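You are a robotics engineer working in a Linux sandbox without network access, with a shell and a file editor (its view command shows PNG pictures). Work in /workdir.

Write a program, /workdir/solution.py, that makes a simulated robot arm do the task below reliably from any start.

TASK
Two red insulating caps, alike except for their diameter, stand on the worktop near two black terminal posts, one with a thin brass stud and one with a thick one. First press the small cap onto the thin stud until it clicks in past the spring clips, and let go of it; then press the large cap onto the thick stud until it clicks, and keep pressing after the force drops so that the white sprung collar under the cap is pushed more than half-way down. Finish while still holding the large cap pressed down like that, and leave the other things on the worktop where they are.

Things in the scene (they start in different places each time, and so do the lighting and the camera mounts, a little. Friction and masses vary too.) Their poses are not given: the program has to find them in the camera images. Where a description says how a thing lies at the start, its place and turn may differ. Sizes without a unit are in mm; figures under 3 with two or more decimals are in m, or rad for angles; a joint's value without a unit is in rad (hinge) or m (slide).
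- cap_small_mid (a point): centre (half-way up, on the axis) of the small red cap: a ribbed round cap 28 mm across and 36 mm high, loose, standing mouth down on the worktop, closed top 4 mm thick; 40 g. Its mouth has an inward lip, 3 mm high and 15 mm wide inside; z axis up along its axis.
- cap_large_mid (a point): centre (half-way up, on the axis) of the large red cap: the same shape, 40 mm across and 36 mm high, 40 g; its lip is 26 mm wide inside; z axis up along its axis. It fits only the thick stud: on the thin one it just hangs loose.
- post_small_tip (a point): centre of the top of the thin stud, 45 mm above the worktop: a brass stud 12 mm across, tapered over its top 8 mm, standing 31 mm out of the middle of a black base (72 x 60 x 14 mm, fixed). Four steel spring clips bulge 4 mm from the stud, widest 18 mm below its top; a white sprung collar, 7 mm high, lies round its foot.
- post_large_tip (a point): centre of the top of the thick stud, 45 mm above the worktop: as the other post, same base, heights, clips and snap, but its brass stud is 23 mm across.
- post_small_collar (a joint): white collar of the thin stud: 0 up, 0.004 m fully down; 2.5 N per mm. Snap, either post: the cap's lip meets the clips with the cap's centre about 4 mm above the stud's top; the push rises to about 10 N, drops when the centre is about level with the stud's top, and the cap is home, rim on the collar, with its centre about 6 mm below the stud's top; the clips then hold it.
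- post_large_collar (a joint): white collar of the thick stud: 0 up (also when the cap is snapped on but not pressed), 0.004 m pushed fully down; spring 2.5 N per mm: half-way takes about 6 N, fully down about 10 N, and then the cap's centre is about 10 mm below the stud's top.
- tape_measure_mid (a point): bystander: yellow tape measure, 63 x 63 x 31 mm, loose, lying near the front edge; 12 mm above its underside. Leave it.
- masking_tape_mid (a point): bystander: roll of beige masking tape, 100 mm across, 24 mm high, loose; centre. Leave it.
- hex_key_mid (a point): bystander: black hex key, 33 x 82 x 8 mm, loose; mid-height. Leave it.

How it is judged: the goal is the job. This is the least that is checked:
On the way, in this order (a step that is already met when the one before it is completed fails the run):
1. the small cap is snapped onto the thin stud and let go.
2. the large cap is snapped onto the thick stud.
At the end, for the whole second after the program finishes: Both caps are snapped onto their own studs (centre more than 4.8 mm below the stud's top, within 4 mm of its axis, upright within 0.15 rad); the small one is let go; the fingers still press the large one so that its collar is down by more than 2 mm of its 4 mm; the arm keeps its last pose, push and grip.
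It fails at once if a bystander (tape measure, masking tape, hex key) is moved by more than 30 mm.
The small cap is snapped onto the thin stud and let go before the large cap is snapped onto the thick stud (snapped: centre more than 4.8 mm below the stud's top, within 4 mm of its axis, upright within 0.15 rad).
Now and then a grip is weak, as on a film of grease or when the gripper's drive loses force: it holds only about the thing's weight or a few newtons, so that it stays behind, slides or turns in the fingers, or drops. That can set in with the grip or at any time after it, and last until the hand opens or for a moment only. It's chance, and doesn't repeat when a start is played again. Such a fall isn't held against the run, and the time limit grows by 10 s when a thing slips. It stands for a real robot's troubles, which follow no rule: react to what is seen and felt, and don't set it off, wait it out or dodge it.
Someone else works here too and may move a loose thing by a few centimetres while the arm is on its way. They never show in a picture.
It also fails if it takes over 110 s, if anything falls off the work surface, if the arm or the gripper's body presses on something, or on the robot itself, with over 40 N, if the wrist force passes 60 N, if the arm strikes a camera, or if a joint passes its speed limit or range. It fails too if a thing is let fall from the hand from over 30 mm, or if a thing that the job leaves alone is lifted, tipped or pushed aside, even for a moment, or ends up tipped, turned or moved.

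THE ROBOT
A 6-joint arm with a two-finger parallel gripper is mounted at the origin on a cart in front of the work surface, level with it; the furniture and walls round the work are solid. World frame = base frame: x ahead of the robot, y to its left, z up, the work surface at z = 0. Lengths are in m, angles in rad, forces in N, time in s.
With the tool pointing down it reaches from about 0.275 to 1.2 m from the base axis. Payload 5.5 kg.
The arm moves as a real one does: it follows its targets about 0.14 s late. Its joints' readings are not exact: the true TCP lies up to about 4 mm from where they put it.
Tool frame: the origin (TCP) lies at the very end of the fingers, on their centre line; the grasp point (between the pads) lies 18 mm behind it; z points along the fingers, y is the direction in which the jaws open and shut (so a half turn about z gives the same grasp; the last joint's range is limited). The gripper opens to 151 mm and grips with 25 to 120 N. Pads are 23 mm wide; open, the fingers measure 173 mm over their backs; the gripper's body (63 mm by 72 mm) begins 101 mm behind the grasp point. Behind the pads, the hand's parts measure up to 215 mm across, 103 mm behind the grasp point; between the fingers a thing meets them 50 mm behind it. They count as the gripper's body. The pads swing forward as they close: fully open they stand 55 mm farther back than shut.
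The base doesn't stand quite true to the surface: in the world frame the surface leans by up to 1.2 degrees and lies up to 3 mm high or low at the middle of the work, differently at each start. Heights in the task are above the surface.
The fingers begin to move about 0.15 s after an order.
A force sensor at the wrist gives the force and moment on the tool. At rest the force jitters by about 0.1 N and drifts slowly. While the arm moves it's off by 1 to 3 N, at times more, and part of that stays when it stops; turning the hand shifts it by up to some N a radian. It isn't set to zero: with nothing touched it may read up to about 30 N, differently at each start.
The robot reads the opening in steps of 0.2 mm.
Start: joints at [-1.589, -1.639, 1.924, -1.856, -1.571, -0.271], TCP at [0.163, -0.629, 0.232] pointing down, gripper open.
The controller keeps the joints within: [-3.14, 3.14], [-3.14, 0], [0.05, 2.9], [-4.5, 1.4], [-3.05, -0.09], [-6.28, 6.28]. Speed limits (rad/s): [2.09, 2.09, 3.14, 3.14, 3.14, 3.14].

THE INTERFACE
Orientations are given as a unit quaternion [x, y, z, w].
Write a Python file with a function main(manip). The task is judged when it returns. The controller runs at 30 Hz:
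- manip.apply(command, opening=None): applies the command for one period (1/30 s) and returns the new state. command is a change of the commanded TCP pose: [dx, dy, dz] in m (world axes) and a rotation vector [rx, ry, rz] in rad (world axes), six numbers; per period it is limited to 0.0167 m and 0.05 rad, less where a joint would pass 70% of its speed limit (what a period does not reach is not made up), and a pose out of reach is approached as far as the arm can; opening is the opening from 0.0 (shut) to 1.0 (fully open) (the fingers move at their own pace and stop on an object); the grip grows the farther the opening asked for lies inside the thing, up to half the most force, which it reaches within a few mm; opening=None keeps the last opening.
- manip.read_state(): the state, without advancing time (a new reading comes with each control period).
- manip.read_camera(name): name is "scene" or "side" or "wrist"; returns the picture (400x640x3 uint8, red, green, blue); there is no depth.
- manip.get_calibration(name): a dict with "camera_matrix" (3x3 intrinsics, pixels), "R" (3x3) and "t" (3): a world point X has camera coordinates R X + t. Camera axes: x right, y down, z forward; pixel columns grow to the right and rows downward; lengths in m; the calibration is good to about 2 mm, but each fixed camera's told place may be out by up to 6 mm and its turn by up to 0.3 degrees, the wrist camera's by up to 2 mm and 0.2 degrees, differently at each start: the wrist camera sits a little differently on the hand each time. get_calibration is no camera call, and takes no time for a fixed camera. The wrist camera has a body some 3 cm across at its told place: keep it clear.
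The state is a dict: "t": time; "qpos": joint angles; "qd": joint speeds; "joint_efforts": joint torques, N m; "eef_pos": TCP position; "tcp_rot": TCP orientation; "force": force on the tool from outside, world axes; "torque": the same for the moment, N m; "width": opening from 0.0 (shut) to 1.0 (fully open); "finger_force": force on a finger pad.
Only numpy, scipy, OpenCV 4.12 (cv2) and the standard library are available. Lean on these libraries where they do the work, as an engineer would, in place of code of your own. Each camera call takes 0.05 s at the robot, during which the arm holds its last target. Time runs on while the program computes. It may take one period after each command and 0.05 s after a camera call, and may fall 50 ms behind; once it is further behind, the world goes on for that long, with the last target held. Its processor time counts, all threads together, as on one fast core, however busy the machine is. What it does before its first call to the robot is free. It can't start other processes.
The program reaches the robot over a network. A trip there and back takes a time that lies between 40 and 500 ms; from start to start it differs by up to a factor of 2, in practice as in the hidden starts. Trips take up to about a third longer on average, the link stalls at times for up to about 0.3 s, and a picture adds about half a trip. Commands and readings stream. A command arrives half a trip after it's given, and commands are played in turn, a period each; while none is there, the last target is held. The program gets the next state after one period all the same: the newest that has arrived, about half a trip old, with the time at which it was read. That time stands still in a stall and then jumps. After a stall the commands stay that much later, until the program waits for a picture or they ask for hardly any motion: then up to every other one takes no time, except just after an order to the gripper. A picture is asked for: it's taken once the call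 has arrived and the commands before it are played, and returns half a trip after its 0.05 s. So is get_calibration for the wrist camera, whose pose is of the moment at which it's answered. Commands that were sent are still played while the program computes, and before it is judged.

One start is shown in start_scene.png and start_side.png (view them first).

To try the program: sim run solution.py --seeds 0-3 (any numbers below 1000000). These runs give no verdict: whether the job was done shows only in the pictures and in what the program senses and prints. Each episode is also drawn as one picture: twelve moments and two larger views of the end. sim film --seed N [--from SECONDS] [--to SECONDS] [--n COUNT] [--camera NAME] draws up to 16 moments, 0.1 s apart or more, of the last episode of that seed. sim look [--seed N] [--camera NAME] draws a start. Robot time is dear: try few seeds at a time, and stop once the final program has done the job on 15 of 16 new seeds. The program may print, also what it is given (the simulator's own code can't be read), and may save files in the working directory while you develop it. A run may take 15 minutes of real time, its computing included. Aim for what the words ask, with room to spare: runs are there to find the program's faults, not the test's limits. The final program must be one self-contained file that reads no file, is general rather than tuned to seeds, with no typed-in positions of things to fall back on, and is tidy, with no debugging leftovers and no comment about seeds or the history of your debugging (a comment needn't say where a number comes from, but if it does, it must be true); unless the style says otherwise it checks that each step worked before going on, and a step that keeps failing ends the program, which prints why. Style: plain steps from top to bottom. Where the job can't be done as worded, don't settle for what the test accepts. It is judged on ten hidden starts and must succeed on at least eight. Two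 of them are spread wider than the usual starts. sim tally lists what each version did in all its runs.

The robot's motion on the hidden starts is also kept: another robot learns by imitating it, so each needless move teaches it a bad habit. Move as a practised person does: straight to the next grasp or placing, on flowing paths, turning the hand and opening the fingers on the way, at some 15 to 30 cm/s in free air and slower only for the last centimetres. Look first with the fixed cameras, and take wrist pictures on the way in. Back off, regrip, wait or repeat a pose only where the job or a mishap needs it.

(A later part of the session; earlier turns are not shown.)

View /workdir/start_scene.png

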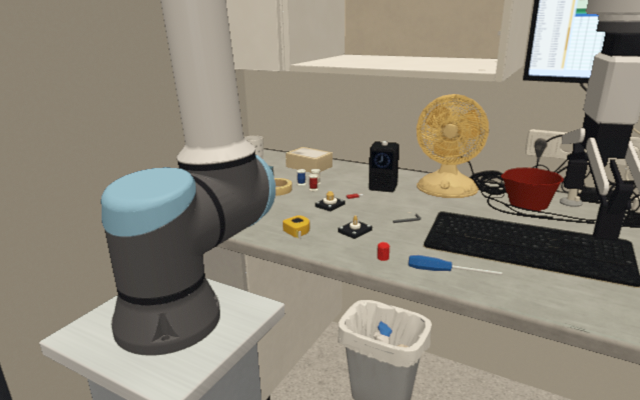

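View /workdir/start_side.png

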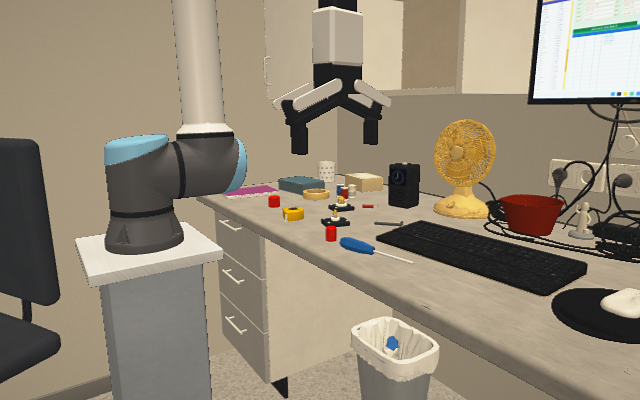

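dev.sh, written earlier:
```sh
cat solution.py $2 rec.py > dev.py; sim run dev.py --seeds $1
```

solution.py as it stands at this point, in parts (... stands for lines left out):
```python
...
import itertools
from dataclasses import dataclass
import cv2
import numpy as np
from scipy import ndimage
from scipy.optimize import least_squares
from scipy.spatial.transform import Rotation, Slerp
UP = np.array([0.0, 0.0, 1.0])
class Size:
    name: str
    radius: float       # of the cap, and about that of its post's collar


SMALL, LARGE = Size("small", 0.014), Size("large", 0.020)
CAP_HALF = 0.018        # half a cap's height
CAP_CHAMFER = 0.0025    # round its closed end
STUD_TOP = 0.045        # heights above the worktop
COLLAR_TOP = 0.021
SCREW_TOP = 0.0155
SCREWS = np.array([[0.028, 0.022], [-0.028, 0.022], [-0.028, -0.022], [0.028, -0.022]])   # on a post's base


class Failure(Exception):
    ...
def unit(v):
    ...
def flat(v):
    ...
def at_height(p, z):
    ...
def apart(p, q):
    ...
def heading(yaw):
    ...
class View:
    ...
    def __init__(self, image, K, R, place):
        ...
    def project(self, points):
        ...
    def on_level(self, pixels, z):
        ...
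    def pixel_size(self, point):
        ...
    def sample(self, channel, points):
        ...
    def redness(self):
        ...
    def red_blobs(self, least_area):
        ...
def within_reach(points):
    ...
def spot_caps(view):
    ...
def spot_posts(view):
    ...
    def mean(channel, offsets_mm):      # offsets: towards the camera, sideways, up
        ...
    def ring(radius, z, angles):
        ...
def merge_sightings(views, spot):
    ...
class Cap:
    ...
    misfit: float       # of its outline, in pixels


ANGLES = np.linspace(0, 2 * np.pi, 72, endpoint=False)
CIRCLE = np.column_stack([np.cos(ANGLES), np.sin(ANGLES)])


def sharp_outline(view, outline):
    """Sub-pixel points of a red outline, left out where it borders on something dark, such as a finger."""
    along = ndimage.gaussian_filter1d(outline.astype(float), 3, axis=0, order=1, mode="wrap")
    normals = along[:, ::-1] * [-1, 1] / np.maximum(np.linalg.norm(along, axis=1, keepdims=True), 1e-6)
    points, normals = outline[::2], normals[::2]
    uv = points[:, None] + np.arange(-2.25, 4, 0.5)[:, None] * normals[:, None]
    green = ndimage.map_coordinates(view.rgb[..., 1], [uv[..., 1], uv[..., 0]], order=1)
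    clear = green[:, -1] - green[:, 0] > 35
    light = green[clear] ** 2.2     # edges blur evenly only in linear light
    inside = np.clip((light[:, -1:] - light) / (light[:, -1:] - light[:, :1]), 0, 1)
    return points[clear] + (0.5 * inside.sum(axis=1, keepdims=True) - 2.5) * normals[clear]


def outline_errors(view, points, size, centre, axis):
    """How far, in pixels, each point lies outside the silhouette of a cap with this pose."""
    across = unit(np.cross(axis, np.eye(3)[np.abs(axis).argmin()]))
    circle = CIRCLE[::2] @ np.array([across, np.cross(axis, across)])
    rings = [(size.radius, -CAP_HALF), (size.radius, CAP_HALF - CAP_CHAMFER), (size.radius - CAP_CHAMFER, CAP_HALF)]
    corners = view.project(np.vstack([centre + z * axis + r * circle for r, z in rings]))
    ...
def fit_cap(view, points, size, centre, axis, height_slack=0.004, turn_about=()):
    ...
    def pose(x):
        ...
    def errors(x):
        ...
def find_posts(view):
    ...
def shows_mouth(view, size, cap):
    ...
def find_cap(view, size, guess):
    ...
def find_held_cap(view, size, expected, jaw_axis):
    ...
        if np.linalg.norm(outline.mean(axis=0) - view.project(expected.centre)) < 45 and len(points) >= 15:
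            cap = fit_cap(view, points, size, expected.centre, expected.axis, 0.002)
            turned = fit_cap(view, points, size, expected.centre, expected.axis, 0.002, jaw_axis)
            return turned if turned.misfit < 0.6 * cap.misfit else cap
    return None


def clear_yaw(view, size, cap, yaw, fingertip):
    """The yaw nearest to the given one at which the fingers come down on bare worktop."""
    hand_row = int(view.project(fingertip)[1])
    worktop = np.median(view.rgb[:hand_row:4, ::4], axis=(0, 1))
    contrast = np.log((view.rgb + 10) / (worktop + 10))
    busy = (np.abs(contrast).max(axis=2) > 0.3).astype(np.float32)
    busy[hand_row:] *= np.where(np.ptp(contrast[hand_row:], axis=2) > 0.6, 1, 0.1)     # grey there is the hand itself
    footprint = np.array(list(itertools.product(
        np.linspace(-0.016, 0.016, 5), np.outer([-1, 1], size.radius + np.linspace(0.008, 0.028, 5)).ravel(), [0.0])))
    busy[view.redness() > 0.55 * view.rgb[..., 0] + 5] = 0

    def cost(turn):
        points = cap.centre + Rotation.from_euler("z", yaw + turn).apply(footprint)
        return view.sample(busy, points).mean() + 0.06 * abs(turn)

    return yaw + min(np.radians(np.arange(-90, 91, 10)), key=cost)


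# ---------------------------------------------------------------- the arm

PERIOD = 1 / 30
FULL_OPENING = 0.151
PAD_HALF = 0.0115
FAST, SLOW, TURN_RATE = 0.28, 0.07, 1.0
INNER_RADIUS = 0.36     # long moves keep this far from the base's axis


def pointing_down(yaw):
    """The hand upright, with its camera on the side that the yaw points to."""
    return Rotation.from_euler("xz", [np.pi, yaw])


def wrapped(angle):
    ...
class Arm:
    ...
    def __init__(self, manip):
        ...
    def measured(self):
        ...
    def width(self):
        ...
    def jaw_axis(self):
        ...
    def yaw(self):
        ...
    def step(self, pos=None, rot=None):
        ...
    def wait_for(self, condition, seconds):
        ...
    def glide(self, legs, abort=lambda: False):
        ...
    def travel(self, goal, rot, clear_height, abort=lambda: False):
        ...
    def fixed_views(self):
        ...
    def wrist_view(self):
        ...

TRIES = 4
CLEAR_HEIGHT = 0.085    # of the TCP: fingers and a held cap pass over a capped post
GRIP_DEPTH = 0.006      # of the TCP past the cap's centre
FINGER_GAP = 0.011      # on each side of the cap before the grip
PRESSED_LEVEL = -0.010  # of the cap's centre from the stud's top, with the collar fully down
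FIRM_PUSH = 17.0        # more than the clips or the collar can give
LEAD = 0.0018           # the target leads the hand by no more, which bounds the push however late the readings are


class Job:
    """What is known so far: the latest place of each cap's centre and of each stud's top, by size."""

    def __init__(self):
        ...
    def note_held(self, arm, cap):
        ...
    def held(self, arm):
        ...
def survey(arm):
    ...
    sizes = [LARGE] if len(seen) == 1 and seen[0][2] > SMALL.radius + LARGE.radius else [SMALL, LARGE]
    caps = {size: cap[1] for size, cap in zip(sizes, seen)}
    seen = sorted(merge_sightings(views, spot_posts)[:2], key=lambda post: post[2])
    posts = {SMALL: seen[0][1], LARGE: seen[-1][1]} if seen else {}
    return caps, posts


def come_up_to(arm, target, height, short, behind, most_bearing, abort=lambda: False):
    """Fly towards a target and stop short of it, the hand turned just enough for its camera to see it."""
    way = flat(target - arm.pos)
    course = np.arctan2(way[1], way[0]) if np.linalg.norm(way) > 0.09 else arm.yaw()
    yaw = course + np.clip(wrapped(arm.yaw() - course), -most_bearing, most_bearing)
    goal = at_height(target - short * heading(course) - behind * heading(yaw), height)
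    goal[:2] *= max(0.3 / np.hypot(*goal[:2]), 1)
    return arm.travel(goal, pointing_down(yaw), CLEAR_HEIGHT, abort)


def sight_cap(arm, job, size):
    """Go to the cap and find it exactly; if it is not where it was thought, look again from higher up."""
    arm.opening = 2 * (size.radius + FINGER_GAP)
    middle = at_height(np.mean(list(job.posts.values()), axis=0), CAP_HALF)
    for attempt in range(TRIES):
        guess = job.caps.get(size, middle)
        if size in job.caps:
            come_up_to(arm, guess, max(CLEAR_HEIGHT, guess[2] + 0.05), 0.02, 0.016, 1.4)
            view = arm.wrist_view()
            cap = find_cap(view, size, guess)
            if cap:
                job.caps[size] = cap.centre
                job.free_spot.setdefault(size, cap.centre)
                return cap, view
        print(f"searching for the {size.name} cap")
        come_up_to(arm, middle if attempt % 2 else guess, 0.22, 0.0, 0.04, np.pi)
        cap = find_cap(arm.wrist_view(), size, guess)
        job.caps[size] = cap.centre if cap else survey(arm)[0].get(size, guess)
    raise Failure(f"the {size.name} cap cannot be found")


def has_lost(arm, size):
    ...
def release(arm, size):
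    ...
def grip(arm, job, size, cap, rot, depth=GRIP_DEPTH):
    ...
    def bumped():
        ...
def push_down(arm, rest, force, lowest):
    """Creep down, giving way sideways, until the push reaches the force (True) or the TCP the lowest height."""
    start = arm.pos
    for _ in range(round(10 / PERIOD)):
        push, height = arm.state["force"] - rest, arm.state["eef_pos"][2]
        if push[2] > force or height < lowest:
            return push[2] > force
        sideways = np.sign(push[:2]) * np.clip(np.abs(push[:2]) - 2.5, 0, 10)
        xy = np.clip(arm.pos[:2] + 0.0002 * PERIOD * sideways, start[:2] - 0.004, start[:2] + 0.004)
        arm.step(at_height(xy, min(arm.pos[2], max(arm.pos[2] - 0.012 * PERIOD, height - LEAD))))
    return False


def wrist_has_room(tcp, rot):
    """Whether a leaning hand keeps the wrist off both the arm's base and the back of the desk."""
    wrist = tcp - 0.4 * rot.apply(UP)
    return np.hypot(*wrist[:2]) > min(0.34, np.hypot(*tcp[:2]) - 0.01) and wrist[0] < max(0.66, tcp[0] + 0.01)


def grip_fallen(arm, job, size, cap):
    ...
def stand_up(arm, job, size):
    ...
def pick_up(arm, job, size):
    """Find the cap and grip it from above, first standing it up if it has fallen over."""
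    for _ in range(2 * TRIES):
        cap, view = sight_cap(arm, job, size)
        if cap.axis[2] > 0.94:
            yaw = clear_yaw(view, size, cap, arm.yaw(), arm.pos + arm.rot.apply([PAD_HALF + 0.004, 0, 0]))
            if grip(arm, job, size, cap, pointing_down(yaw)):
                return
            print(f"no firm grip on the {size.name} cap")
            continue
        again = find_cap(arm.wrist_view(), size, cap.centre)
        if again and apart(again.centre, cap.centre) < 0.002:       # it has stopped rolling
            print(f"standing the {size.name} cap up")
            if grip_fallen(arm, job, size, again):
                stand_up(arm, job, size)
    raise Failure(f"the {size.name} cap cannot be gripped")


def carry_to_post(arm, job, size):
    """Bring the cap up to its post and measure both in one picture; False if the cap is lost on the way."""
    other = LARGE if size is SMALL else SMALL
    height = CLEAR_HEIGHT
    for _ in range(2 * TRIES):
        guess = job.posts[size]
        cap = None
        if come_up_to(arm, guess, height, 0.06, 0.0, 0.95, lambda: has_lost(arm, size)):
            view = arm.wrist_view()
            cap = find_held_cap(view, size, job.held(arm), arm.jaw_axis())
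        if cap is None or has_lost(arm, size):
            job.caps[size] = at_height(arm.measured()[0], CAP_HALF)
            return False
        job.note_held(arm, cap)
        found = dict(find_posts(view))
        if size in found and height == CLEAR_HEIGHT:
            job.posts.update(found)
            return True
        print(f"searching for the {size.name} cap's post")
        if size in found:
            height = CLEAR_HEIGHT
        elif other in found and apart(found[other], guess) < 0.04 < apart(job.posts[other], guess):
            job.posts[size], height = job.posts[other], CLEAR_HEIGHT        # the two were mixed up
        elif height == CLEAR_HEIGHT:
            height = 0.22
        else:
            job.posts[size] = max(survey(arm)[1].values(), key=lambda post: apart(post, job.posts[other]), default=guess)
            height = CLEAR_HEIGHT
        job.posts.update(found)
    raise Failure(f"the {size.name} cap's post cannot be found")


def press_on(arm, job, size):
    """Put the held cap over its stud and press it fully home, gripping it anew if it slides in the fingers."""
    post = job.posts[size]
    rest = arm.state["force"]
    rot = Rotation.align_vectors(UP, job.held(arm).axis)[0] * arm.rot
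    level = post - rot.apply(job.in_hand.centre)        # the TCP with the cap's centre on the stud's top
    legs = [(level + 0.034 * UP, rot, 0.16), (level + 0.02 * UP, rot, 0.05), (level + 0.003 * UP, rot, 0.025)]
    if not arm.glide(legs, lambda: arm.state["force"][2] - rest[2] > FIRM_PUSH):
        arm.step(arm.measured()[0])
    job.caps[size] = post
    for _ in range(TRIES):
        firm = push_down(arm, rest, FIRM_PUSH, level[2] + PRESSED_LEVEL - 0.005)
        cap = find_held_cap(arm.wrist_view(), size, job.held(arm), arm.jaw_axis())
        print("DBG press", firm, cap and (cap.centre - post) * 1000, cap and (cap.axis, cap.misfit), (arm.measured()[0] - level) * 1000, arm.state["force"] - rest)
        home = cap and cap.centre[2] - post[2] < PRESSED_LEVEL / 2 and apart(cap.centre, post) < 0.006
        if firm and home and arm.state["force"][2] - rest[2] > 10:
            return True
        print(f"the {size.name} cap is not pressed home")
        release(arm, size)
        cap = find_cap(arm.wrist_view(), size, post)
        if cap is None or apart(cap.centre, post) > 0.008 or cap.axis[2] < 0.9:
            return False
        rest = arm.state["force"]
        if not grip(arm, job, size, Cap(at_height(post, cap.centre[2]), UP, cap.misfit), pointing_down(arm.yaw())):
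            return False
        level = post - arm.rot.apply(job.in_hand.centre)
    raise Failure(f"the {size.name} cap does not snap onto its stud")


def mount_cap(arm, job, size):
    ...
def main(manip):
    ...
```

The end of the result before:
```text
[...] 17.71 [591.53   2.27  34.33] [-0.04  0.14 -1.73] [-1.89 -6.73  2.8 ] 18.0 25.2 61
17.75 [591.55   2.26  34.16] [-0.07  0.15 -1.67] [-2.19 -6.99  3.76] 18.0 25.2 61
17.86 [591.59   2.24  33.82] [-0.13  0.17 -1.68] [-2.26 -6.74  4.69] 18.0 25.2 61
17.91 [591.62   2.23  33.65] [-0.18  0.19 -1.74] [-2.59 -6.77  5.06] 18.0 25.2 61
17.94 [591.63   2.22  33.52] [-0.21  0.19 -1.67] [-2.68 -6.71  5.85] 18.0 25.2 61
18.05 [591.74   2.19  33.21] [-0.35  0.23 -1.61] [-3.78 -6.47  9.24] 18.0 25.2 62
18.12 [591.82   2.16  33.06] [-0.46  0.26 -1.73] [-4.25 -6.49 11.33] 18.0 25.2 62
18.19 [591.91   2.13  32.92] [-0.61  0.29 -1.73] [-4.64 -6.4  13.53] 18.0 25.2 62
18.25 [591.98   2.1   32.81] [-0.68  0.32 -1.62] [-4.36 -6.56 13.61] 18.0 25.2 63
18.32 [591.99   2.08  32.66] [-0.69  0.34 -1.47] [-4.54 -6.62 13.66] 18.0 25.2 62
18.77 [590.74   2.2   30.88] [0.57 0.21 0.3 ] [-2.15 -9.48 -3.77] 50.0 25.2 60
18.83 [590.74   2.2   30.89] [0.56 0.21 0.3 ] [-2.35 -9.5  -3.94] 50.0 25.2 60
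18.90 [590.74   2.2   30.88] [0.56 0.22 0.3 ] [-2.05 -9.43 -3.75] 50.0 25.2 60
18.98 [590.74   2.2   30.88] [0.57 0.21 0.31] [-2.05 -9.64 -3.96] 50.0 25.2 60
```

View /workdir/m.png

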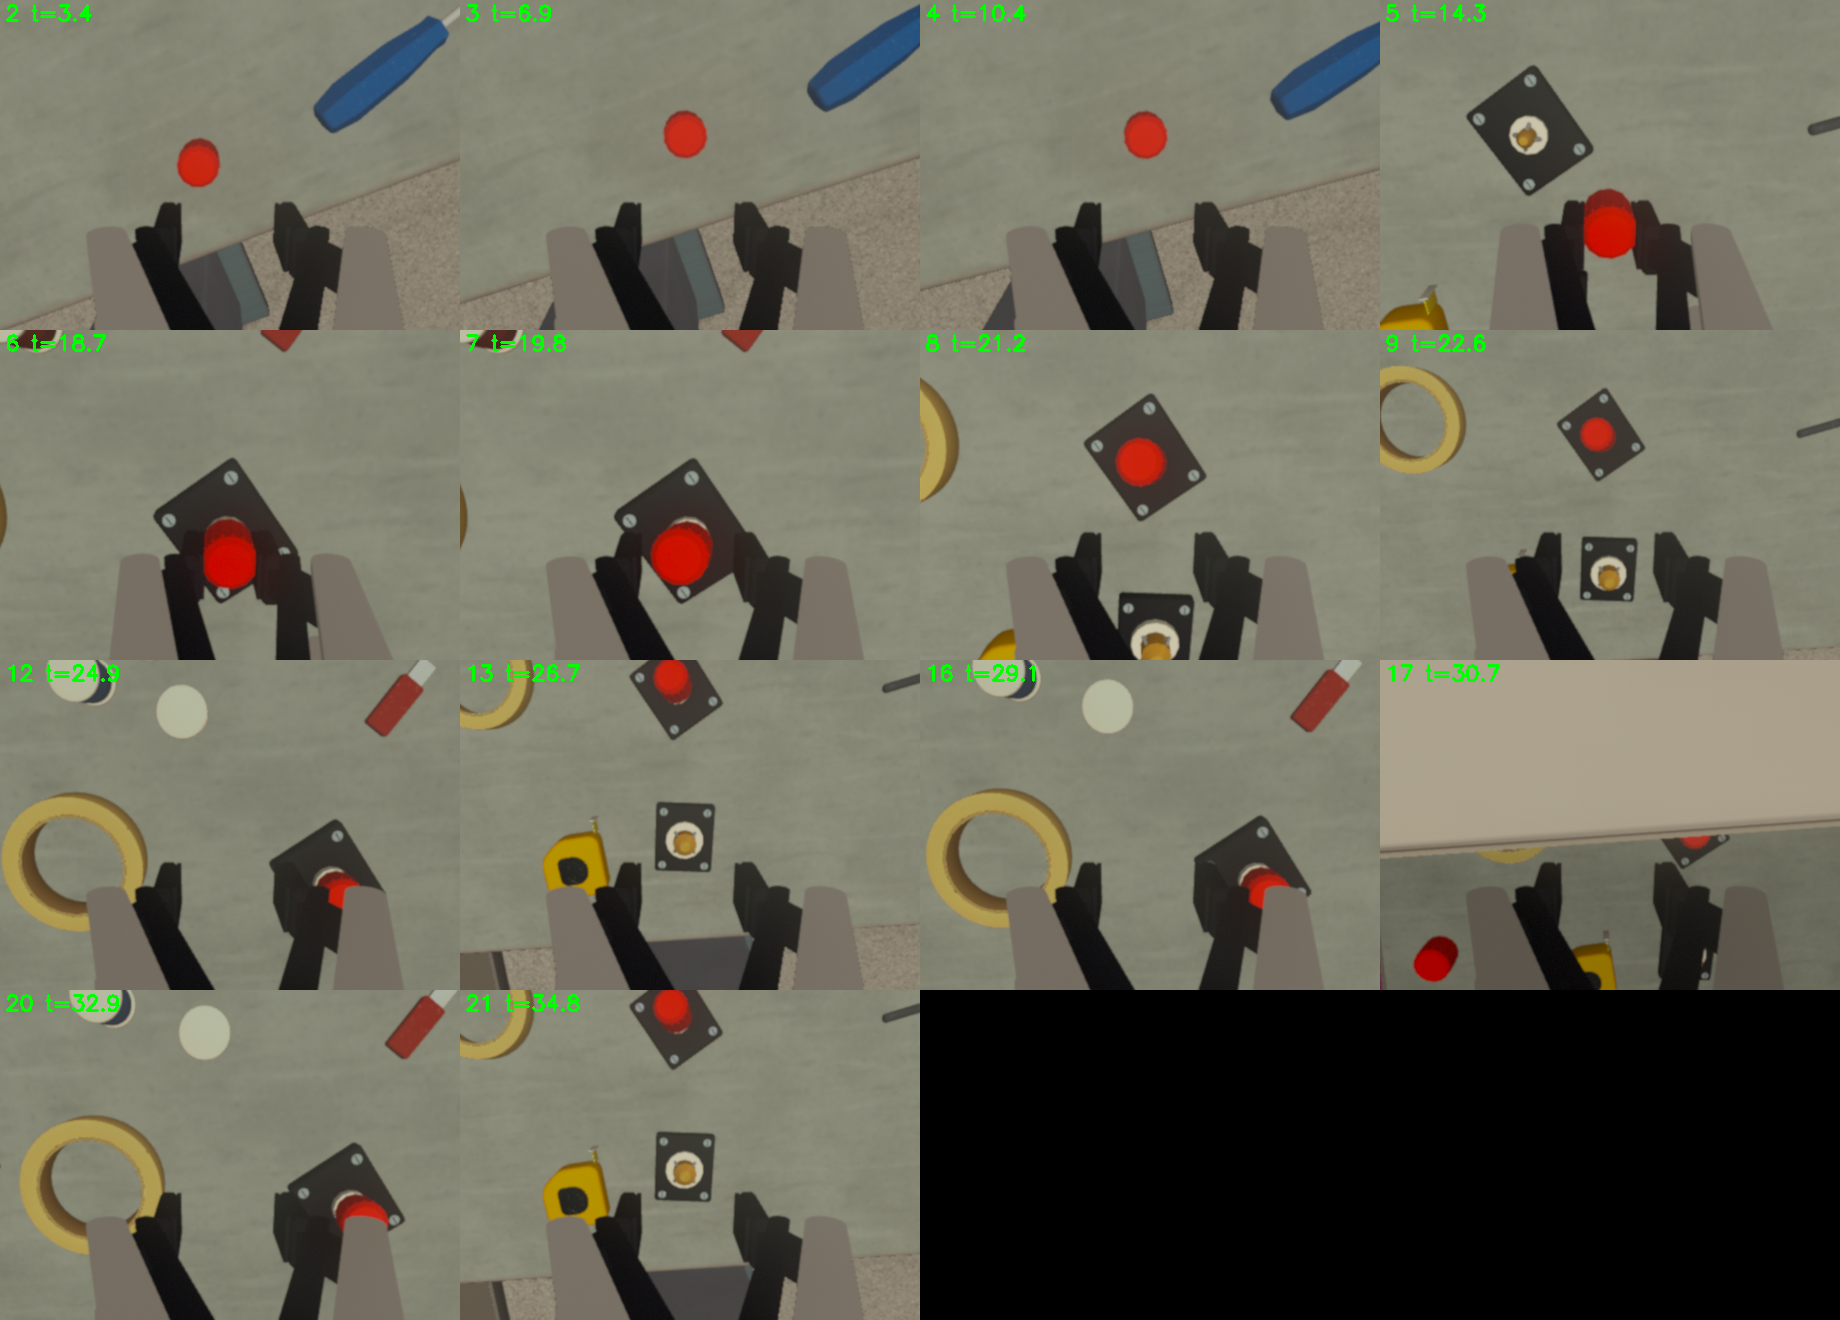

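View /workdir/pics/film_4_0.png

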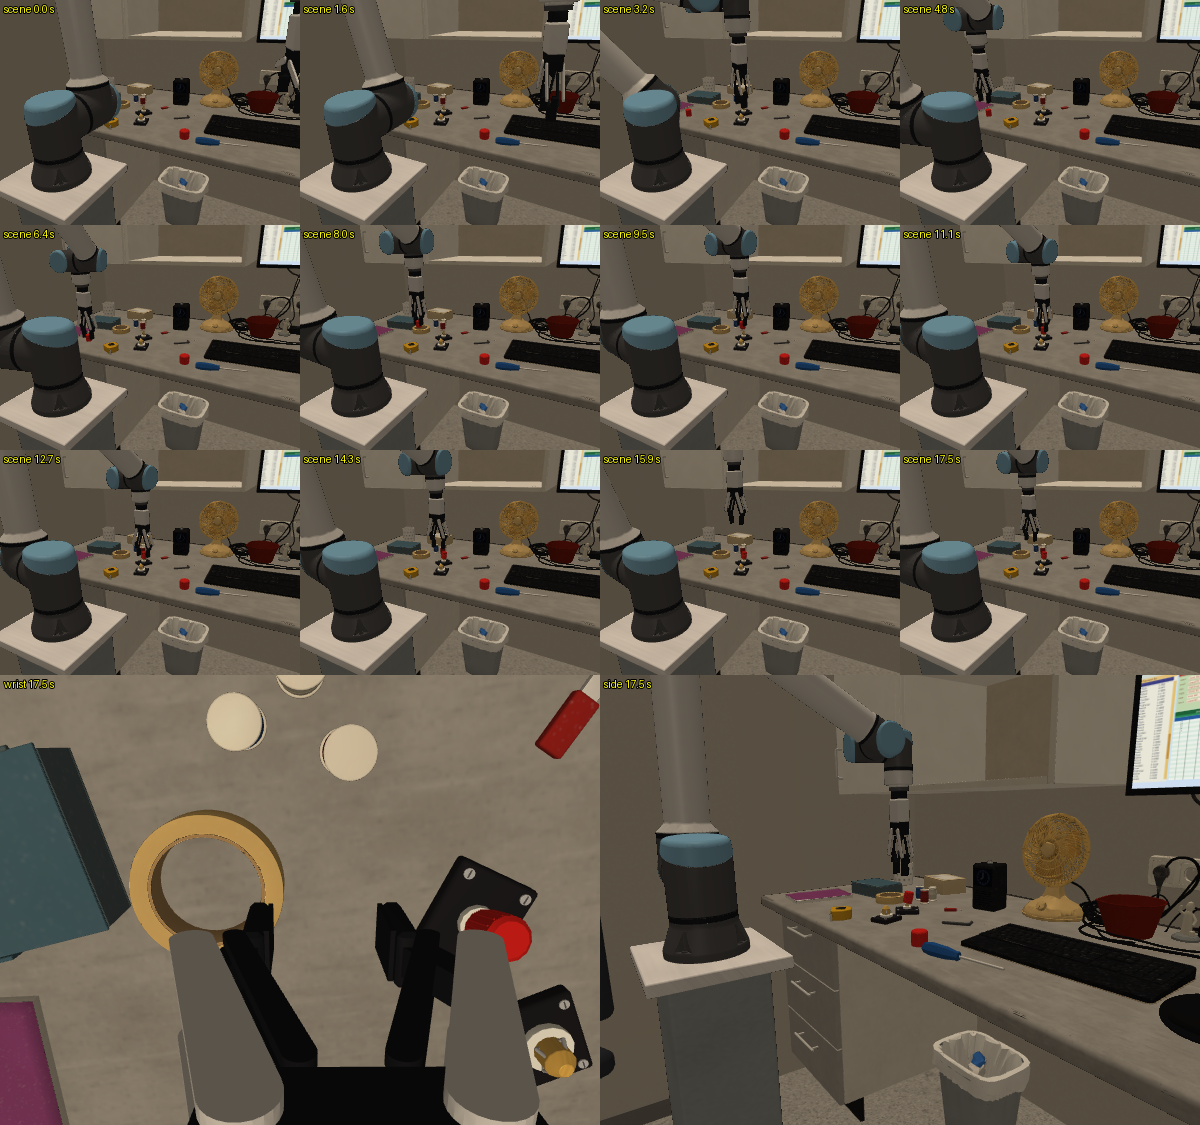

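```bash
cd /workdir; cat > ld.py <<'E'
import pickle,numpy as np,cv2
from solution import *
np.set_printoptions(precision=2,suppress=True,linewidth=200)
def load(f):
    log,pics,cal=pickle.load(open(f,'rb'));V=[]
    c,s0=cal['wrist'];r0=Rotation.from_quat(s0['tcp_rot']);WR=c['R']@r0.as_matrix();WP=r0.inv().apply(-c['R'].T@c['t']-s0['eef_pos'])
    for n,im,s,i in pics:
        r=Rotation.from_quat(s['tcp_rot']);k=cal[n][0]
        v=View(im,k['camera_matrix'],WR@r.inv().as_matrix(),s['eef_pos']+r.apply(WP)) if n=='wrist' else View(im,k['camera_matrix'],k['R'],-k['R'].T@k['t'])
        v.s=s;v.n=n;v.im=im;v.r=r;V.append(v)
    return log,V
E
cat > a2.py <<'E'
from ld import *
log,V=load('d/r_846056.pkl')
v=V[17];print(v.place*1000,v.s['eef_pos']*1000,[x.s['eef_pos']*1000 for x in (V[12],V[16],V[20])])
for z in (.33,.35,.37,.39): print(z,v.on_level([[110,197],[570,165]],z)*1000)
_,pics=pickle.load(open('d/p1.pkl','rb'));D={p[0]:View(p[1],p[2]['camera_matrix'],p[2]['R'],-p[2]['R'].T@p[2]['t']) for p in pics}
for z in (.33,.35,.37,.39): print(z,D['sc'].on_level([[330,60],[480,64]],z)*1000)
T=[]
def crop(v,c,pts,h=45):
    c=np.round(c).astype(int);k=450/(2*h);im=cv2.resize(v.rgb[c[1]-h:c[1]+h,c[0]-h:c[0]+h,::-1].astype(np.uint8),(450,450),interpolation=cv2.INTER_CUBIC)
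    for p in pts: cv2.circle(im,tuple(np.round((p-c+h+.5)*k-.5).astype(int)),1,(0,255,0),-1)
    T.append(im)
C3=np.c_[CIRCLE[::2],np.zeros(36)]
for v in (D['pS1'],D['pS4'],D['postL'],V[5]):
    sz,p=find_posts(v)[0];r=.006 if sz is SMALL else .0115
    crop(v,v.project(p-.02*UP),v.project(np.vstack([p+r/2*C3,p-.008*UP+r*C3,p-.024*UP+sz.radius*C3])),36)
for v,sz in ((D['lifted'],SMALL),(D['capS3'],SMALL),(D['capL'],LARGE),(V[5],SMALL)):
    pts=sharp_outline(v,max(v.red_blobs(400),key=len));c=fit_cap(v,pts,sz,v.on_level(pts.mean(0),max(v.place[2]-.218,.018)),UP,1)
    crop(v,v.project(c.centre),v.project(np.vstack([c.centre+z*UP+r*C3 for r,z in [(sz.radius,-.018),(sz.radius,.0155),(sz.radius-.0025,.018)]])))
cv2.imwrite('m.png',np.vstack([np.hstack(T[:4]),np.hstack(T[4:])]))
E
python3 a2.py
```

View /workdir/m.png

```text
[704.26  98.97 442.89] [620.65  92.34 219.98] [array([628.67,  78.64,  85.  ]), array([626.3 ,  82.34,  85.01]), array([624.55,  92.09,  85.04])]
0.33 [[672.14 158.45 330.  ]
 [673.31  33.   330.  ]]
0.35 [[677.83 147.91 350.  ]
 [678.79  44.68 350.  ]]
0.37 [[683.52 137.37 370.  ]
 [684.28  56.37 370.  ]]
0.39 [[689.21 126.84 390.  ]
 [689.76  68.06 390.  ]]
0.33 [[1407.14  346.19  330.  ]
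 [1241.67 -321.83  330.  ]]
0.35 [[1170.32  226.37  350.  ]
 [1025.43 -358.57  350.  ]]
0.37 [[ 933.5   106.56  370.  ]
 [ 809.18 -395.31  370.  ]]
0.39 [[ 696.68  -13.25  390.  ]
 [ 592.94 -432.06  390.  ]]
```

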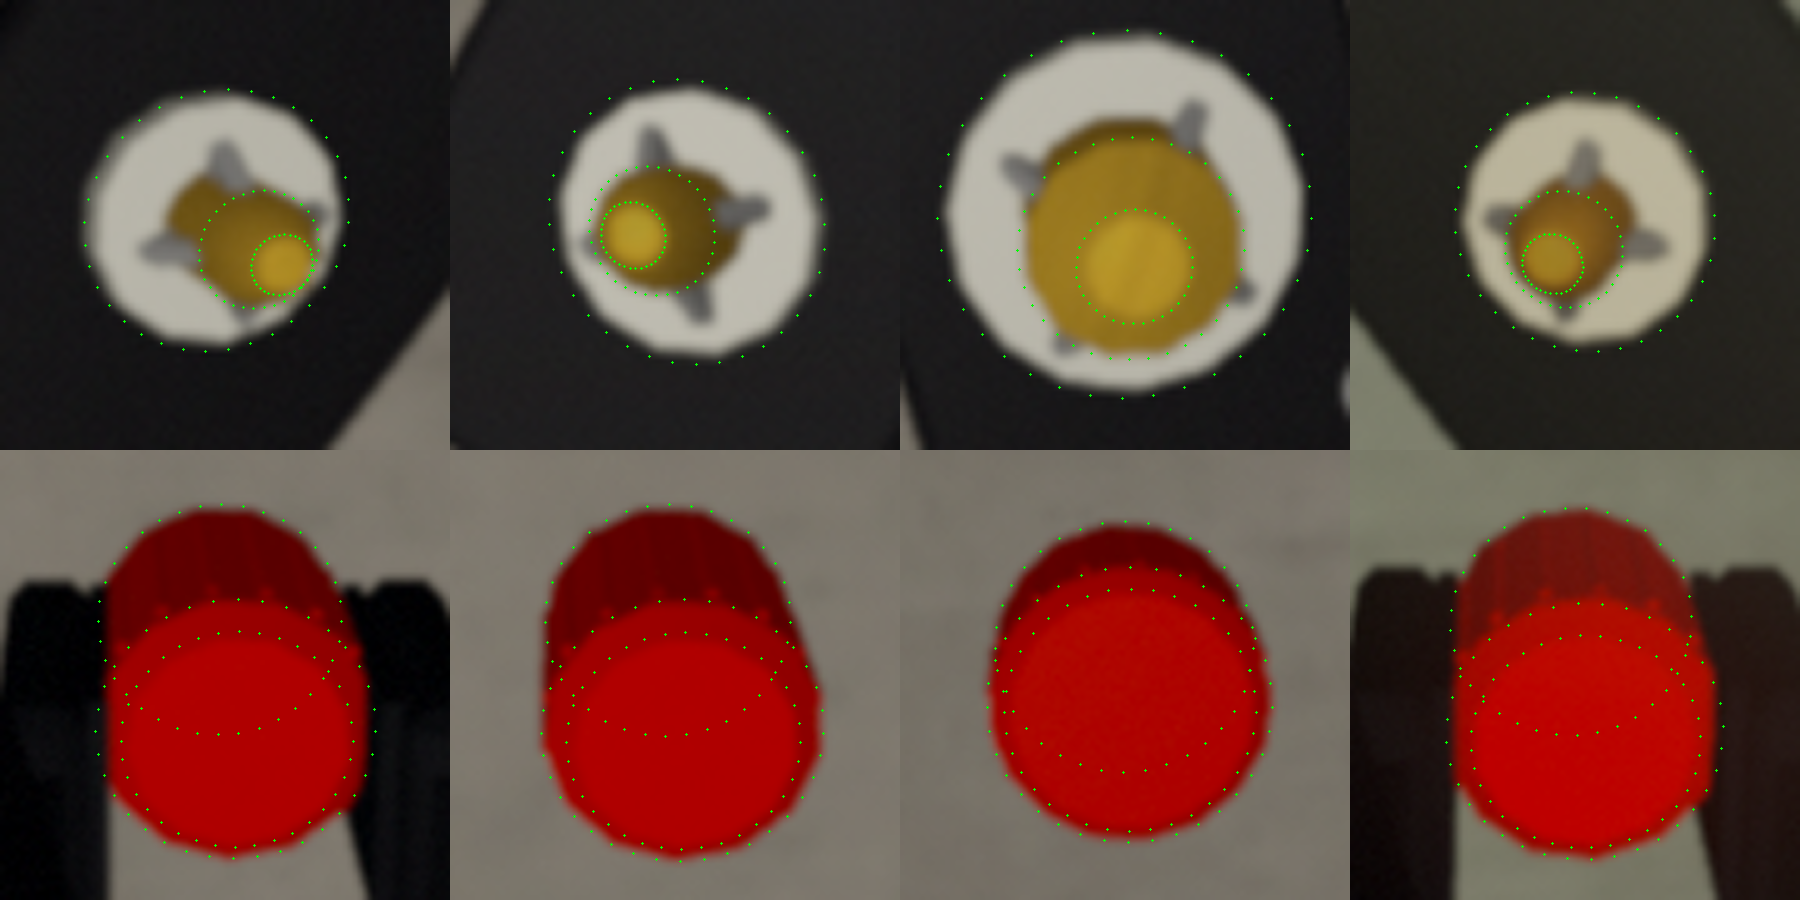

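```bash
cd /workdir; cat > ed.py <<'E'
class Ed:
    def __enter__(s): s.t=open('solution.py').read(); return s
    def __exit__(s,*a):
        if a[0] is None: open('solution.py','w').write(s.t)
    def r(s,a,b): assert s.t.count(a)==1,(s.t.count(a),a); s.t=s.t.replace(a,b)
    def f(s,name,new):
        a=s.t.index('def %s('%name); b=s.t.index('\n\n\n',a); s.t=s.t[:a]+new.strip('\n')+s.t[b:]
E
python3 - <<'E'
from ed import Ed
with Ed() as e:
    e.r("CAP_CHAMFER = 0.0025 ","CAP_CHAMFER = 0.003  ")
    e.f('sharp_outline','''
def sharp_outline(view, outline):
    """Sub-pixel points of a red outline.  Dark borders may be fingers, so they count only if there is little else."""
    along = ndimage.gaussian_filter1d(outline.astype(float), 3, axis=0, order=1, mode="wrap")
    normals = along[:, ::-1] * [-1, 1] / np.maximum(np.linalg.norm(along, axis=1, keepdims=True), 1e-6)
    points, normals = outline[::2], normals[::2]
    uv = points[:, None] + np.arange(-2.75, 4, 0.5)[:, None] * normals[:, None]
    red, green = (ndimage.map_coordinates(view.rgb[..., c], [uv[..., 1], uv[..., 0]], order=1) for c in (0, 1))
    on_light = green[:, -1] - green[:, 0] > 35
    used = on_light if on_light.mean() > 0.4 else on_light | (red[:, 0] - red[:, -1] > 35)
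    light = np.where(on_light[:, None], green, red)[used] ** 2.2     # edges blur evenly only in linear light
    inside = np.clip((light[:, -1:] - light) / (light[:, -1:] - light[:, :1]), 0, 1)
    return points[used] + (0.5 * inside.sum(axis=1, keepdims=True) - 3) * normals[used]
''')
    e.r("INNER_RADIUS = 0.36     # long moves keep this far from the base's axis\n","INNER_RADIUS = 0.36     # long moves keep this far from the base's axis\nWRIST_REACH = 0.595     # in x: any farther, and the wrist comes close to the wall cabinet over the desk\n")
    e.f('pointing_down','''
def pointing_down(yaw, lean=0.0):
    """The hand with its camera on the side that the yaw points to, and its wrist leaning away from that side."""
    return Rotation.from_euler("xyz", [np.pi, -lean, yaw])


def lean_for(*places):
    """The lean that keeps the wrist within its reach at all these places, at a yaw within LEAN_YAW."""
    return np.arctan(max(max(place[0] for place in places) - WRIST_REACH, 0) / 0.28)
''')
    e.r("INNER_RADIUS = 0.36 ","LEAN_YAW = 0.6\nINNER_RADIUS = 0.36 ")
    e.f('come_up_to','''
def come_up_to(arm, target, lean, height, short, behind, most_bearing, abort=lambda: False):
    """Fly towards a target and stop short of it, the hand turned just enough for its camera to see it."""
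    way = flat(target - arm.pos)
    course = np.arctan2(way[1], way[0]) if np.linalg.norm(way) > 0.09 else arm.yaw()
    yaw = course + np.clip(wrapped(arm.yaw() - course), -most_bearing, most_bearing)
    most_yaw = LEAN_YAW if lean else np.pi / 2
    yaw = np.clip(wrapped(yaw), -most_yaw, most_yaw)
    course = yaw + np.clip(wrapped(course - yaw), -most_bearing, most_bearing)
    goal = at_height(target - short * heading(course) - (behind + 0.7 * lean * height) * heading(yaw), height)
    goal[:2] *= max(0.3 / np.hypot(*goal[:2]), 1)
    return arm.travel(goal, pointing_down(yaw, lean), CLEAR_HEIGHT, abort)
''')
    e.r("come_up_to(arm, guess, max(CLEAR","come_up_to(arm, guess, lean_for(guess, job.posts[size]), max(CLEAR")
    e.r("come_up_to(arm, middle if attempt % 2 else guess, 0.22, 0.0, 0.04, np.pi)","below = middle if attempt % 2 else guess\n        come_up_to(arm, below, lean_for(below), 0.22, 0.0, 0.04, np.pi)")
    e.r("come_up_to(arm, guess, height, 0.06","come_up_to(arm, guess, lean_for(guess, job.caps[size]), height, 0.06")
    e.r("""            yaw = clear_yaw(view, size, cap, arm.yaw(), arm.pos + arm.rot.apply([PAD_HALF + 0.004, 0, 0]))
            if grip(arm, job, size, cap, pointing_down(yaw)):""","""            fingertip = arm.pos + arm.rot.apply([PAD_HALF + 0.004, 0, 0])
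            yaw = clear_yaw(view, size, cap, fingertip, arm.yaw(), LEAN_YAW if lean_for(cap.centre) else 2.0)
            if grip(arm, job, size, cap, pointing_down(yaw, lean_for(cap.centre, job.posts[size]))):""")
    e.r("def clear_yaw(view, size, cap, yaw, fingertip)","def clear_yaw(view, size, cap, fingertip, yaw, most_yaw)")
    e.r("min(np.radians(np.arange(-90, 91, 10)), key=cost)","min(np.clip(np.radians(np.arange(-90, 91, 10)), -most_yaw - yaw, most_yaw - yaw), key=cost)")
    e.r("wrist[0] < max(0.66, tcp[0] + 0.01)","wrist[0] < max(WRIST_REACH, tcp[0] + 0.001)")
    e.r("UP, cap.misfit), pointing_down(arm.yaw()))","UP, cap.misfit), pointing_down(arm.yaw(), lean_for(post)))")
    e.r("LEAD = 0.0018 ","LEAD = 0.003  ")
    e.r("""        sideways = np.sign(push[:2]) * np.clip(np.abs(push[:2]) - 2.5, 0, 10)
        xy = np.clip(arm.pos[:2] + 0.0002 * PERIOD""","""        sideways = np.sign(push[:2]) * np.clip(np.abs(push[:2]) - 0.4, 0, 4)
        xy = np.clip(arm.pos[:2] + 0.0007 * PERIOD""")
E
cat > ov1.py <<'E'

def press_on(arm, job, size):
    post=job.posts[size]
    rot = Rotation.align_vectors(UP, job.held(arm).axis)[0] * arm.rot
    level = post - rot.apply(job.in_hand.centre)
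    arm.glide([(level + 0.034 * UP, rot, 0.16), (level + 0.02 * UP, rot, 0.05), (level + 0.014 * UP, rot, 0.025)])
    arm.wait_for(lambda:False,.6);rest=arm.state['force']
    for i in range(400):
        push,p=arm.state['force']-rest,arm.state['eef_pos']
        if i%5==0 and p[2]-level[2]<.006: print('  ',np.round((p-level)*1000,1),np.round((arm.pos-level)*1000,1),np.round(push,1))
        if push[2]>(30 if p[2]-level[2]>-.008 else 16): break
        sideways = np.sign(push[:2]) * np.clip(np.abs(push[:2]) - 0.3, 0, 4)
        arm.step(at_height(arm.pos[:2] + 0.0007 * PERIOD * sideways, min(arm.pos[2], max(arm.pos[2] - 0.005 * PERIOD, p[2] - LEAD))))
    for k in range(2):
        arm.wait_for(lambda:False,.7);print('hold',np.round((arm.state['eef_pos']-level)*1000,1),np.round((arm.pos-level)*1000,1),arm.state['force']-rest)
    arm.wrist_view()
    return True
E
sh dev.sh 0-1 ov1.py
```

```text
seed 0: ran (36.03 s)
  peaks (forces smoothed over 0.04 s; joint_speed as a share of its limit): {'wrist_N': 40.16, 'joint_speed': 0.4}
  printed:
    DBG survey dict_values([array([0.4541, 0.2856, 0.018 ]), array([ 0.4214, -0.2701,  0.018 ])]) dict_values([array([0.596 , 0.0275, 0.045 ]), array([ 0.4852, -0.0246,  0.045 ])])
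    DBG picked 6.5833 Cap(centre=array([-0.   ,  0.   , -0.006]), axis=array([ 0.0035,  0.    , -1.    ]), misfit=np.float64(0.2531482091465089)) [0.4523 0.2732 0.0238] [0.596  0.0275 0.045 ] -0.13767203366506597
    DBG carried Cap(centre=array([-0.0009,  0.0004,  0.0001]), axis=array([ 0.0035,  0.    , -1.    ]), misfit=np.float64(0.2000544613836731)) [0.5933 0.0219 0.0481] -0.13767203366506658
       [-0.2  0.   5.6] [-0.1  0.   4. ] [-1.   0.1  0.6]
       [-0.2  0.   4.7] [-0.2  0.   3.2] [-1.   0.2  1. ]
       [-0.2  0.   4. ] [-0.3  0.   2.3] [-1.6 -0.1  1.3]
       [-0.3 -0.   3.1] [-0.4  0.   1.5] [-2.2 -0.5  2.2]
       [-0.4 -0.1  2.4] [-0.7 -0.   0.7] [-2.6 -0.3  3.5]
       [-0.5 -0.1  1.6] [-1.  -0.  -0.2] [-3.3 -0.7  4.9]
       [-0.6 -0.1  0.9] [-1.3 -0.1 -1. ] [-3.5 -0.2  7.5]
       [-0.7 -0.2  0.3] [-1.7 -0.1 -1.8] [-3.4 -0.2  8.8]
       [-0.8 -0.3 -0.3] [-2.1 -0.1 -2.7] [-3.7  0.2 13.7]
       [-0.7 -0.3 -0.8] [-2.5 -0.1 -3.5] [-3.7  0.7 17.7]
       [-1.8 -0.2 -2.3] [-2.7 -0.  -4.3] [ 0.9 -0.5  0. ]
       [-2.1 -0.2 -3.2] [-2.6 -0.  -5.2] [ 2.3 -0.5  0.5]
       [-2.2 -0.2 -4. ] [-2.3 -0.  -6. ] [ 2.5 -0.3  0.9]
       [-2.7  0.  -5.4] [-2.  -0.1 -6.8] [ 4.5 -0.9 -9.9]
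       [-2.6  0.  -6.2] [-1.8 -0.1 -7.7] [ 1.  -0.1 -2.5]
       [-2.1 -0.1 -6.9] [-1.8 -0.1 -8.5] [-0.2 -0.  -0.2]
       [-1.8 -0.1 -7.7] [-1.8 -0.1 -9.3] [-0.4  0.2  1.4]
       [-1.7 -0.1 -8.4] [ -1.8  -0.1 -10.2] [-0.6  0.4  3.1]
       [-1.6 -0.1 -9. ] [ -1.9  -0.1 -11. ] [-0.9  0.3  4.6]
       [-1.5 -0.2 -9.8] [ -2.   -0.1 -11.8] [-1.2  0.2  6.3]
       [ -1.4  -0.2 -10.6] [ -2.1  -0.1 -12.7] [-1.2  0.6  8.2]
       [ -1.4  -0.2 -11.3] [ -2.2  -0.  -13.5] [-1.8  0.9  9.9]
       [ -1.2  -0.3 -11.7] [ -2.4   0.  -14.3] [-3.2  1.  16.6]
    hold [ -0.7  -0.4 -12.5] [ -2.4   0.  -14.3] [-8.3744  2.0083 32.4361]
    hold [ -0.7  -0.4 -12.5] [ -2.4   0.  -14.3] [-8.2763  1.9015 32.5374]
    DBG picked 22.35 Cap(centre=array([-0.   ,  0.   , -0.006]), axis=array([ 0.,  0., -1.]), misfit=np.float64(0.2059745209855048)) [ 0.4214 -0.2712  0.0182] [ 0.4852 -0.0246  0.045 ] -0.6985862964657553
    DBG carried Cap(centre=array([-0.0011,  0.0003, -0.0041]), axis=array([-0.,  0., -1.]), misfit=np.float64(0.21796401273737503)) [ 0.4841 -0.0263  0.0482] 0.36742093689490024
       [-0.   0.   5.5] [0.  0.  3.9] [-0.   0.3  0. ]
       [-0.  0.  5.] [0.  0.  3.1] [0.1 0.2 0.1]
       [0.  0.  4.3] [0.  0.  2.3] [0.5 0.1 0.6]
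       [ 0.1 -0.1  3.6] [ 0.1 -0.   1.4] [ 0.7 -0.7  1.2]
       [ 0.2 -0.2  3. ] [ 0.1 -0.1  0.6] [ 0.8 -1.2  2. ]
       [ 0.3 -0.3  2.2] [ 0.2 -0.2 -0.2] [ 0.5 -1.5  2.6]
       [ 0.5 -0.3  1.5] [ 0.2 -0.3 -1.1] [ 0.5 -1.   4.6]
       [ 0.6 -0.5  0.8] [ 0.2 -0.4 -1.9] [-0.  -0.8  6.4]
       [ 0.8 -0.6  0. ] [ 0.2 -0.5 -2.7] [-0.7 -0.7  9.3]
       [ 0.8 -0.7 -0.2] [ 0.1 -0.5 -3.2] [-1.7 -0.3 11.9]
       [ 1.2 -0.9 -1.3] [-0.1 -0.4 -3.7] [-0.5 -0.2 11.8]
       [ 0.3 -0.7 -2.8] [-0.  -0.6 -4.5] [ 1.7 -1.7 -0.5]
       [ 0.2 -0.6 -3.3] [ 0.1 -0.7 -5.4] [ 1.3 -1.2  1.5]
       [ 0.2 -0.7 -4. ] [ 0.2 -0.8 -6.2] [ 1.3 -0.9  1.7]
       [-0.3 -0.6 -5.5] [ 0.3 -0.9 -7. ] [ 2.4 -1.7 -7.9]
       [-0.1 -0.7 -6.2] [ 0.5 -1.  -7.9] [ 0.8 -0.2 -2.3]
       [ 0.2 -0.8 -6.8] [ 0.5 -1.  -8.7] [0.2 0.1 0.2]
       [ 0.4 -0.9 -7.6] [ 0.5 -1.  -9.5] [-0.2  0.3  1.5]
       [ 0.6 -1.  -8.4] [  0.5  -1.  -10.4] [-0.3  0.6  3.2]
       [ 0.6 -1.  -8.6] [  0.5  -0.9 -11.2] [-0.2  0.4  3.9]
       [ 0.8 -1.1 -9.8] [  0.4  -0.9 -12. ] [-0.8  0.6  6.4]
       [  0.9  -1.1 -10.3] [  0.4  -0.9 -12.9] [-0.9  0.6  7.6]
       [  1.   -1.1 -11. ] [  0.3  -0.8 -13.7] [-1.4  0.6  9.5]
       [  1.1  -1.2 -11.6] [  0.1  -0.8 -14.5] [-2.6  1.2 14.9]
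    hold [  1.9  -1.5 -12.8] [  0.1  -0.8 -14.6] [-9.8571  4.2952 39.3001]
    hold [  1.9  -1.5 -12.7] [  0.1  -0.8 -14.6] [-9.9322  4.3171 39.3745]
    both caps are on; holding the large one down
    END 34.6417 [-7.8447 10.5628 25.3539]
    d/r_845488.pkl
seed 1: ran (35.38 s)
  peaks (forces smoothed over 0.04 s; joint_speed as a share of its limit): {'wrist_N': 37.73, 'joint_speed': 0.29}
  printed:
    DBG survey dict_values([array([ 0.4   , -0.2408,  0.018 ]), array([0.4622, 0.2784, 0.018 ])]) dict_values([array([ 0.591, -0.   ,  0.045]), array([0.4489, 0.0029, 0.045 ])])
    DBG picked 5.0333 Cap(centre=array([ 0.   , -0.   , -0.006]), axis=array([ 0.,  0., -1.]), misfit=np.float64(0.3140912609168155)) [ 0.3966 -0.2407  0.0163] [ 0.591 -0.     0.045] -0.37778805333157073
    DBG carried Cap(centre=array([-0.0005, -0.0011, -0.0052]), axis=array([-0.,  0., -1.]), misfit=np.float64(0.21563875411554495)) [0.5915 0.0037 0.0431] -0.05870655024017728
       [-0.   0.   5.8] [0. 0. 4.] [ 0.1 -0.1  0.3]
       [-0.  0.  5.] [0.  0.  3.2] [ 0.1 -0.   0.3]
       [-0.   0.   4.2] [0.  0.  2.3] [ 0.3  0.2 -0.1]
       [-0.   0.   3.3] [0.  0.  1.5] [-0.1 -0.2  0.1]
       [-0.   0.   2.5] [0.  0.  0.7] [ 0.2 -0.5  0.1]
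       [-0.   0.   1.7] [ 0.  -0.  -0.2] [-0.2  0.   0.3]
       [-0.1 -0.   0.9] [ 0. -0. -1.] [-0.5 -0.8  1.2]
       [-0.1 -0.1  0.1] [-0.1 -0.1 -1.8] [-1.7 -1.1  2.4]
       [-0.1 -0.2 -0.7] [-0.3 -0.2 -2.7] [-2.5 -1.4  3.5]
       [-0.  -0.3 -1.4] [-0.6 -0.3 -3.5] [-3.  -1.2  6.1]
       [-0.1 -0.4 -2.1] [-0.9 -0.4 -4.3] [-3.2 -0.7  8.2]
       [-0.1 -0.5 -2.7] [-1.2 -0.4 -5.2] [-3.4 -0.2 11. ]
       [-0.1 -0.6 -3.3] [-1.6 -0.4 -6. ] [-4.   0.5 16.6]
       [-0.7 -0.6 -4.5] [-1.9 -0.4 -6.8] [ 1.5 -1.1  0.2]
       [-1.2 -0.6 -5.6] [-1.8 -0.5 -7.6] [ 2.4 -0.5  0.6]
       [-1.3 -0.6 -6. ] [-1.4 -0.5 -8.4] [ 3.5 -0.6  0.4]
       [-1.3 -0.6 -7.1] [-1.1 -0.5 -9.3] [ 2.3 -0.5 -1.3]
       [-1.9 -0.4 -8.5] [ -0.8  -0.6 -10.1] [ 1.7 -0.1 -5.4]
       [-1.3 -0.5 -9.2] [ -0.7  -0.6 -10.9] [ 0.3 -0.1 -0.2]
       [-0.9 -0.6 -9.9] [ -0.7  -0.6 -11.8] [-0.  -0.1  0.4]
       [ -0.7  -0.6 -10.7] [ -0.7  -0.6 -12.6] [-0.5  0.   2.4]
       [ -0.5  -0.6 -11.4] [ -0.7  -0.6 -13.4] [-0.9  0.3  3.9]
       [ -0.5  -0.7 -11.9] [ -0.8  -0.6 -14.3] [-0.8  0.3  5.2]
       [ -0.4  -0.7 -12.9] [ -0.9  -0.6 -15.1] [-1.3  0.4  7.8]
       [ -0.4  -0.7 -13.6] [ -1.1  -0.6 -15.9] [-2.2  0.7  9.3]
       [ -0.2  -0.8 -14.2] [ -1.3  -0.5 -16.8] [-3.2  0.6 14.4]
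    hold [  0.4  -1.  -15.2] [ -1.4  -0.5 -17.1] [-8.2152  2.4942 34.8724]
    hold [  0.4  -1.  -15.2] [ -1.4  -0.5 -17.1] [-8.2646  2.466  34.8381]
    DBG picked 21.525 Cap(centre=array([-0.   , -0.   , -0.006]), axis=array([ 0.,  0., -1.]), misfit=np.float64(0.23706920868011158)) [0.461  0.2889 0.0153] [0.4489 0.0029 0.045 ] 0.6053914085346763
    DBG carried Cap(centre=array([-0.0001, -0.0013, -0.0058]), axis=array([ 0.,  0., -1.]), misfit=np.float64(0.4058192537979146)) [0.4498 0.0045 0.0468] -0.66313788206727
       [-0.1  0.   5.5] [-0.  -0.   3.2] [0.2 0.  0.1]
       [-0.1  0.   4.6] [-0.  -0.   2.3] [ 0.  -0.1  0.1]
       [-0.1  0.   3.8] [-0.  -0.   1.5] [ 0.1 -0.1  0. ]
       [-0.1  0.1  2.9] [-0.  -0.   0.7] [-0.5  0.2  0.7]
       [-0.1  0.1  2.1] [-0.1  0.  -0.2] [-1.5  0.7  1.7]
       [-0.2  0.1  1.3] [-0.3  0.  -1. ] [-2.5  0.4  2.7]
       [-0.3  0.1  0.5] [-0.5  0.1 -1.8] [-3.1  0.7  3.3]
       [-0.3  0.1 -0.3] [-0.9  0.1 -2.7] [-4.2  1.3  4.9]
       [-0.4  0.1 -1.1] [-1.3  0.2 -3.5] [-4.   1.5  7.1]
       [-0.5  0.  -1.7] [-1.7  0.3 -4.3] [-3.9  1.6  9.7]
       [-0.5 -0.  -2.3] [-2.2  0.5 -5.2] [-4.   1.6 14.5]
       [-0.6 -0.1 -2.9] [-2.6  0.6 -5.7] [-3.2  0.6 16.6]
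       [-1.7  0.4 -4.3] [-2.7  0.7 -6.5] [0.6 0.6 0.6]
       [-2.1  0.5 -5.2] [-2.6  0.7 -7.3] [1.7 0.9 0.6]
       [-2.3  0.6 -5.8] [-2.4  0.7 -8.2] [2.2 0.7 1.1]
       [-2.8  0.9 -7. ] [-2.1  0.7 -9. ] [ 4.7  0.3 -9.6]
       [-2.7  0.9 -7.9] [-1.8  0.8 -9.8] [ 0.8  0.4 -2.7]
       [-2.4  0.8 -8.6] [ -1.8   0.8 -10.7] [ 0.3  0.1 -0.2]
       [-2.   0.7 -9.3] [ -1.8   0.8 -11.5] [-0.2 -0.   1.7]
       [ -1.7   0.7 -10. ] [ -1.8   0.8 -12.3] [-0.6  0.1  3.5]
       [ -1.6   0.6 -10.7] [ -1.9   0.8 -13.2] [-1.1  0.   5.4]
       [ -1.5   0.6 -11.5] [ -2.    0.8 -14. ] [-1.1  0.1  6.6]
       [ -1.4   0.5 -12.1] [ -2.1   0.8 -14.8] [-1.5  0.1  8.5]
       [ -1.3   0.5 -12.9] [ -2.2   0.8 -15.7] [-1.4  0.5 10.4]
    hold [ -0.4  -0.1 -14.3] [ -2.3   0.8 -16.2] [-8.1434  3.3863 37.3942]
    hold [ -0.4  -0.1 -14.3] [ -2.3   0.8 -16.2] [-8.0173  3.3643 37.2206]
    both caps are on; holding the large one down
    END 33.975 [-6.187  -3.7824 33.3489]
    d/r_846056.pkl
seed 0 drawn, picture: /workdir/pics/film_6_0.png
seed 1 drawn, picture: /workdir/pics/film_6_1.png
2 run
```

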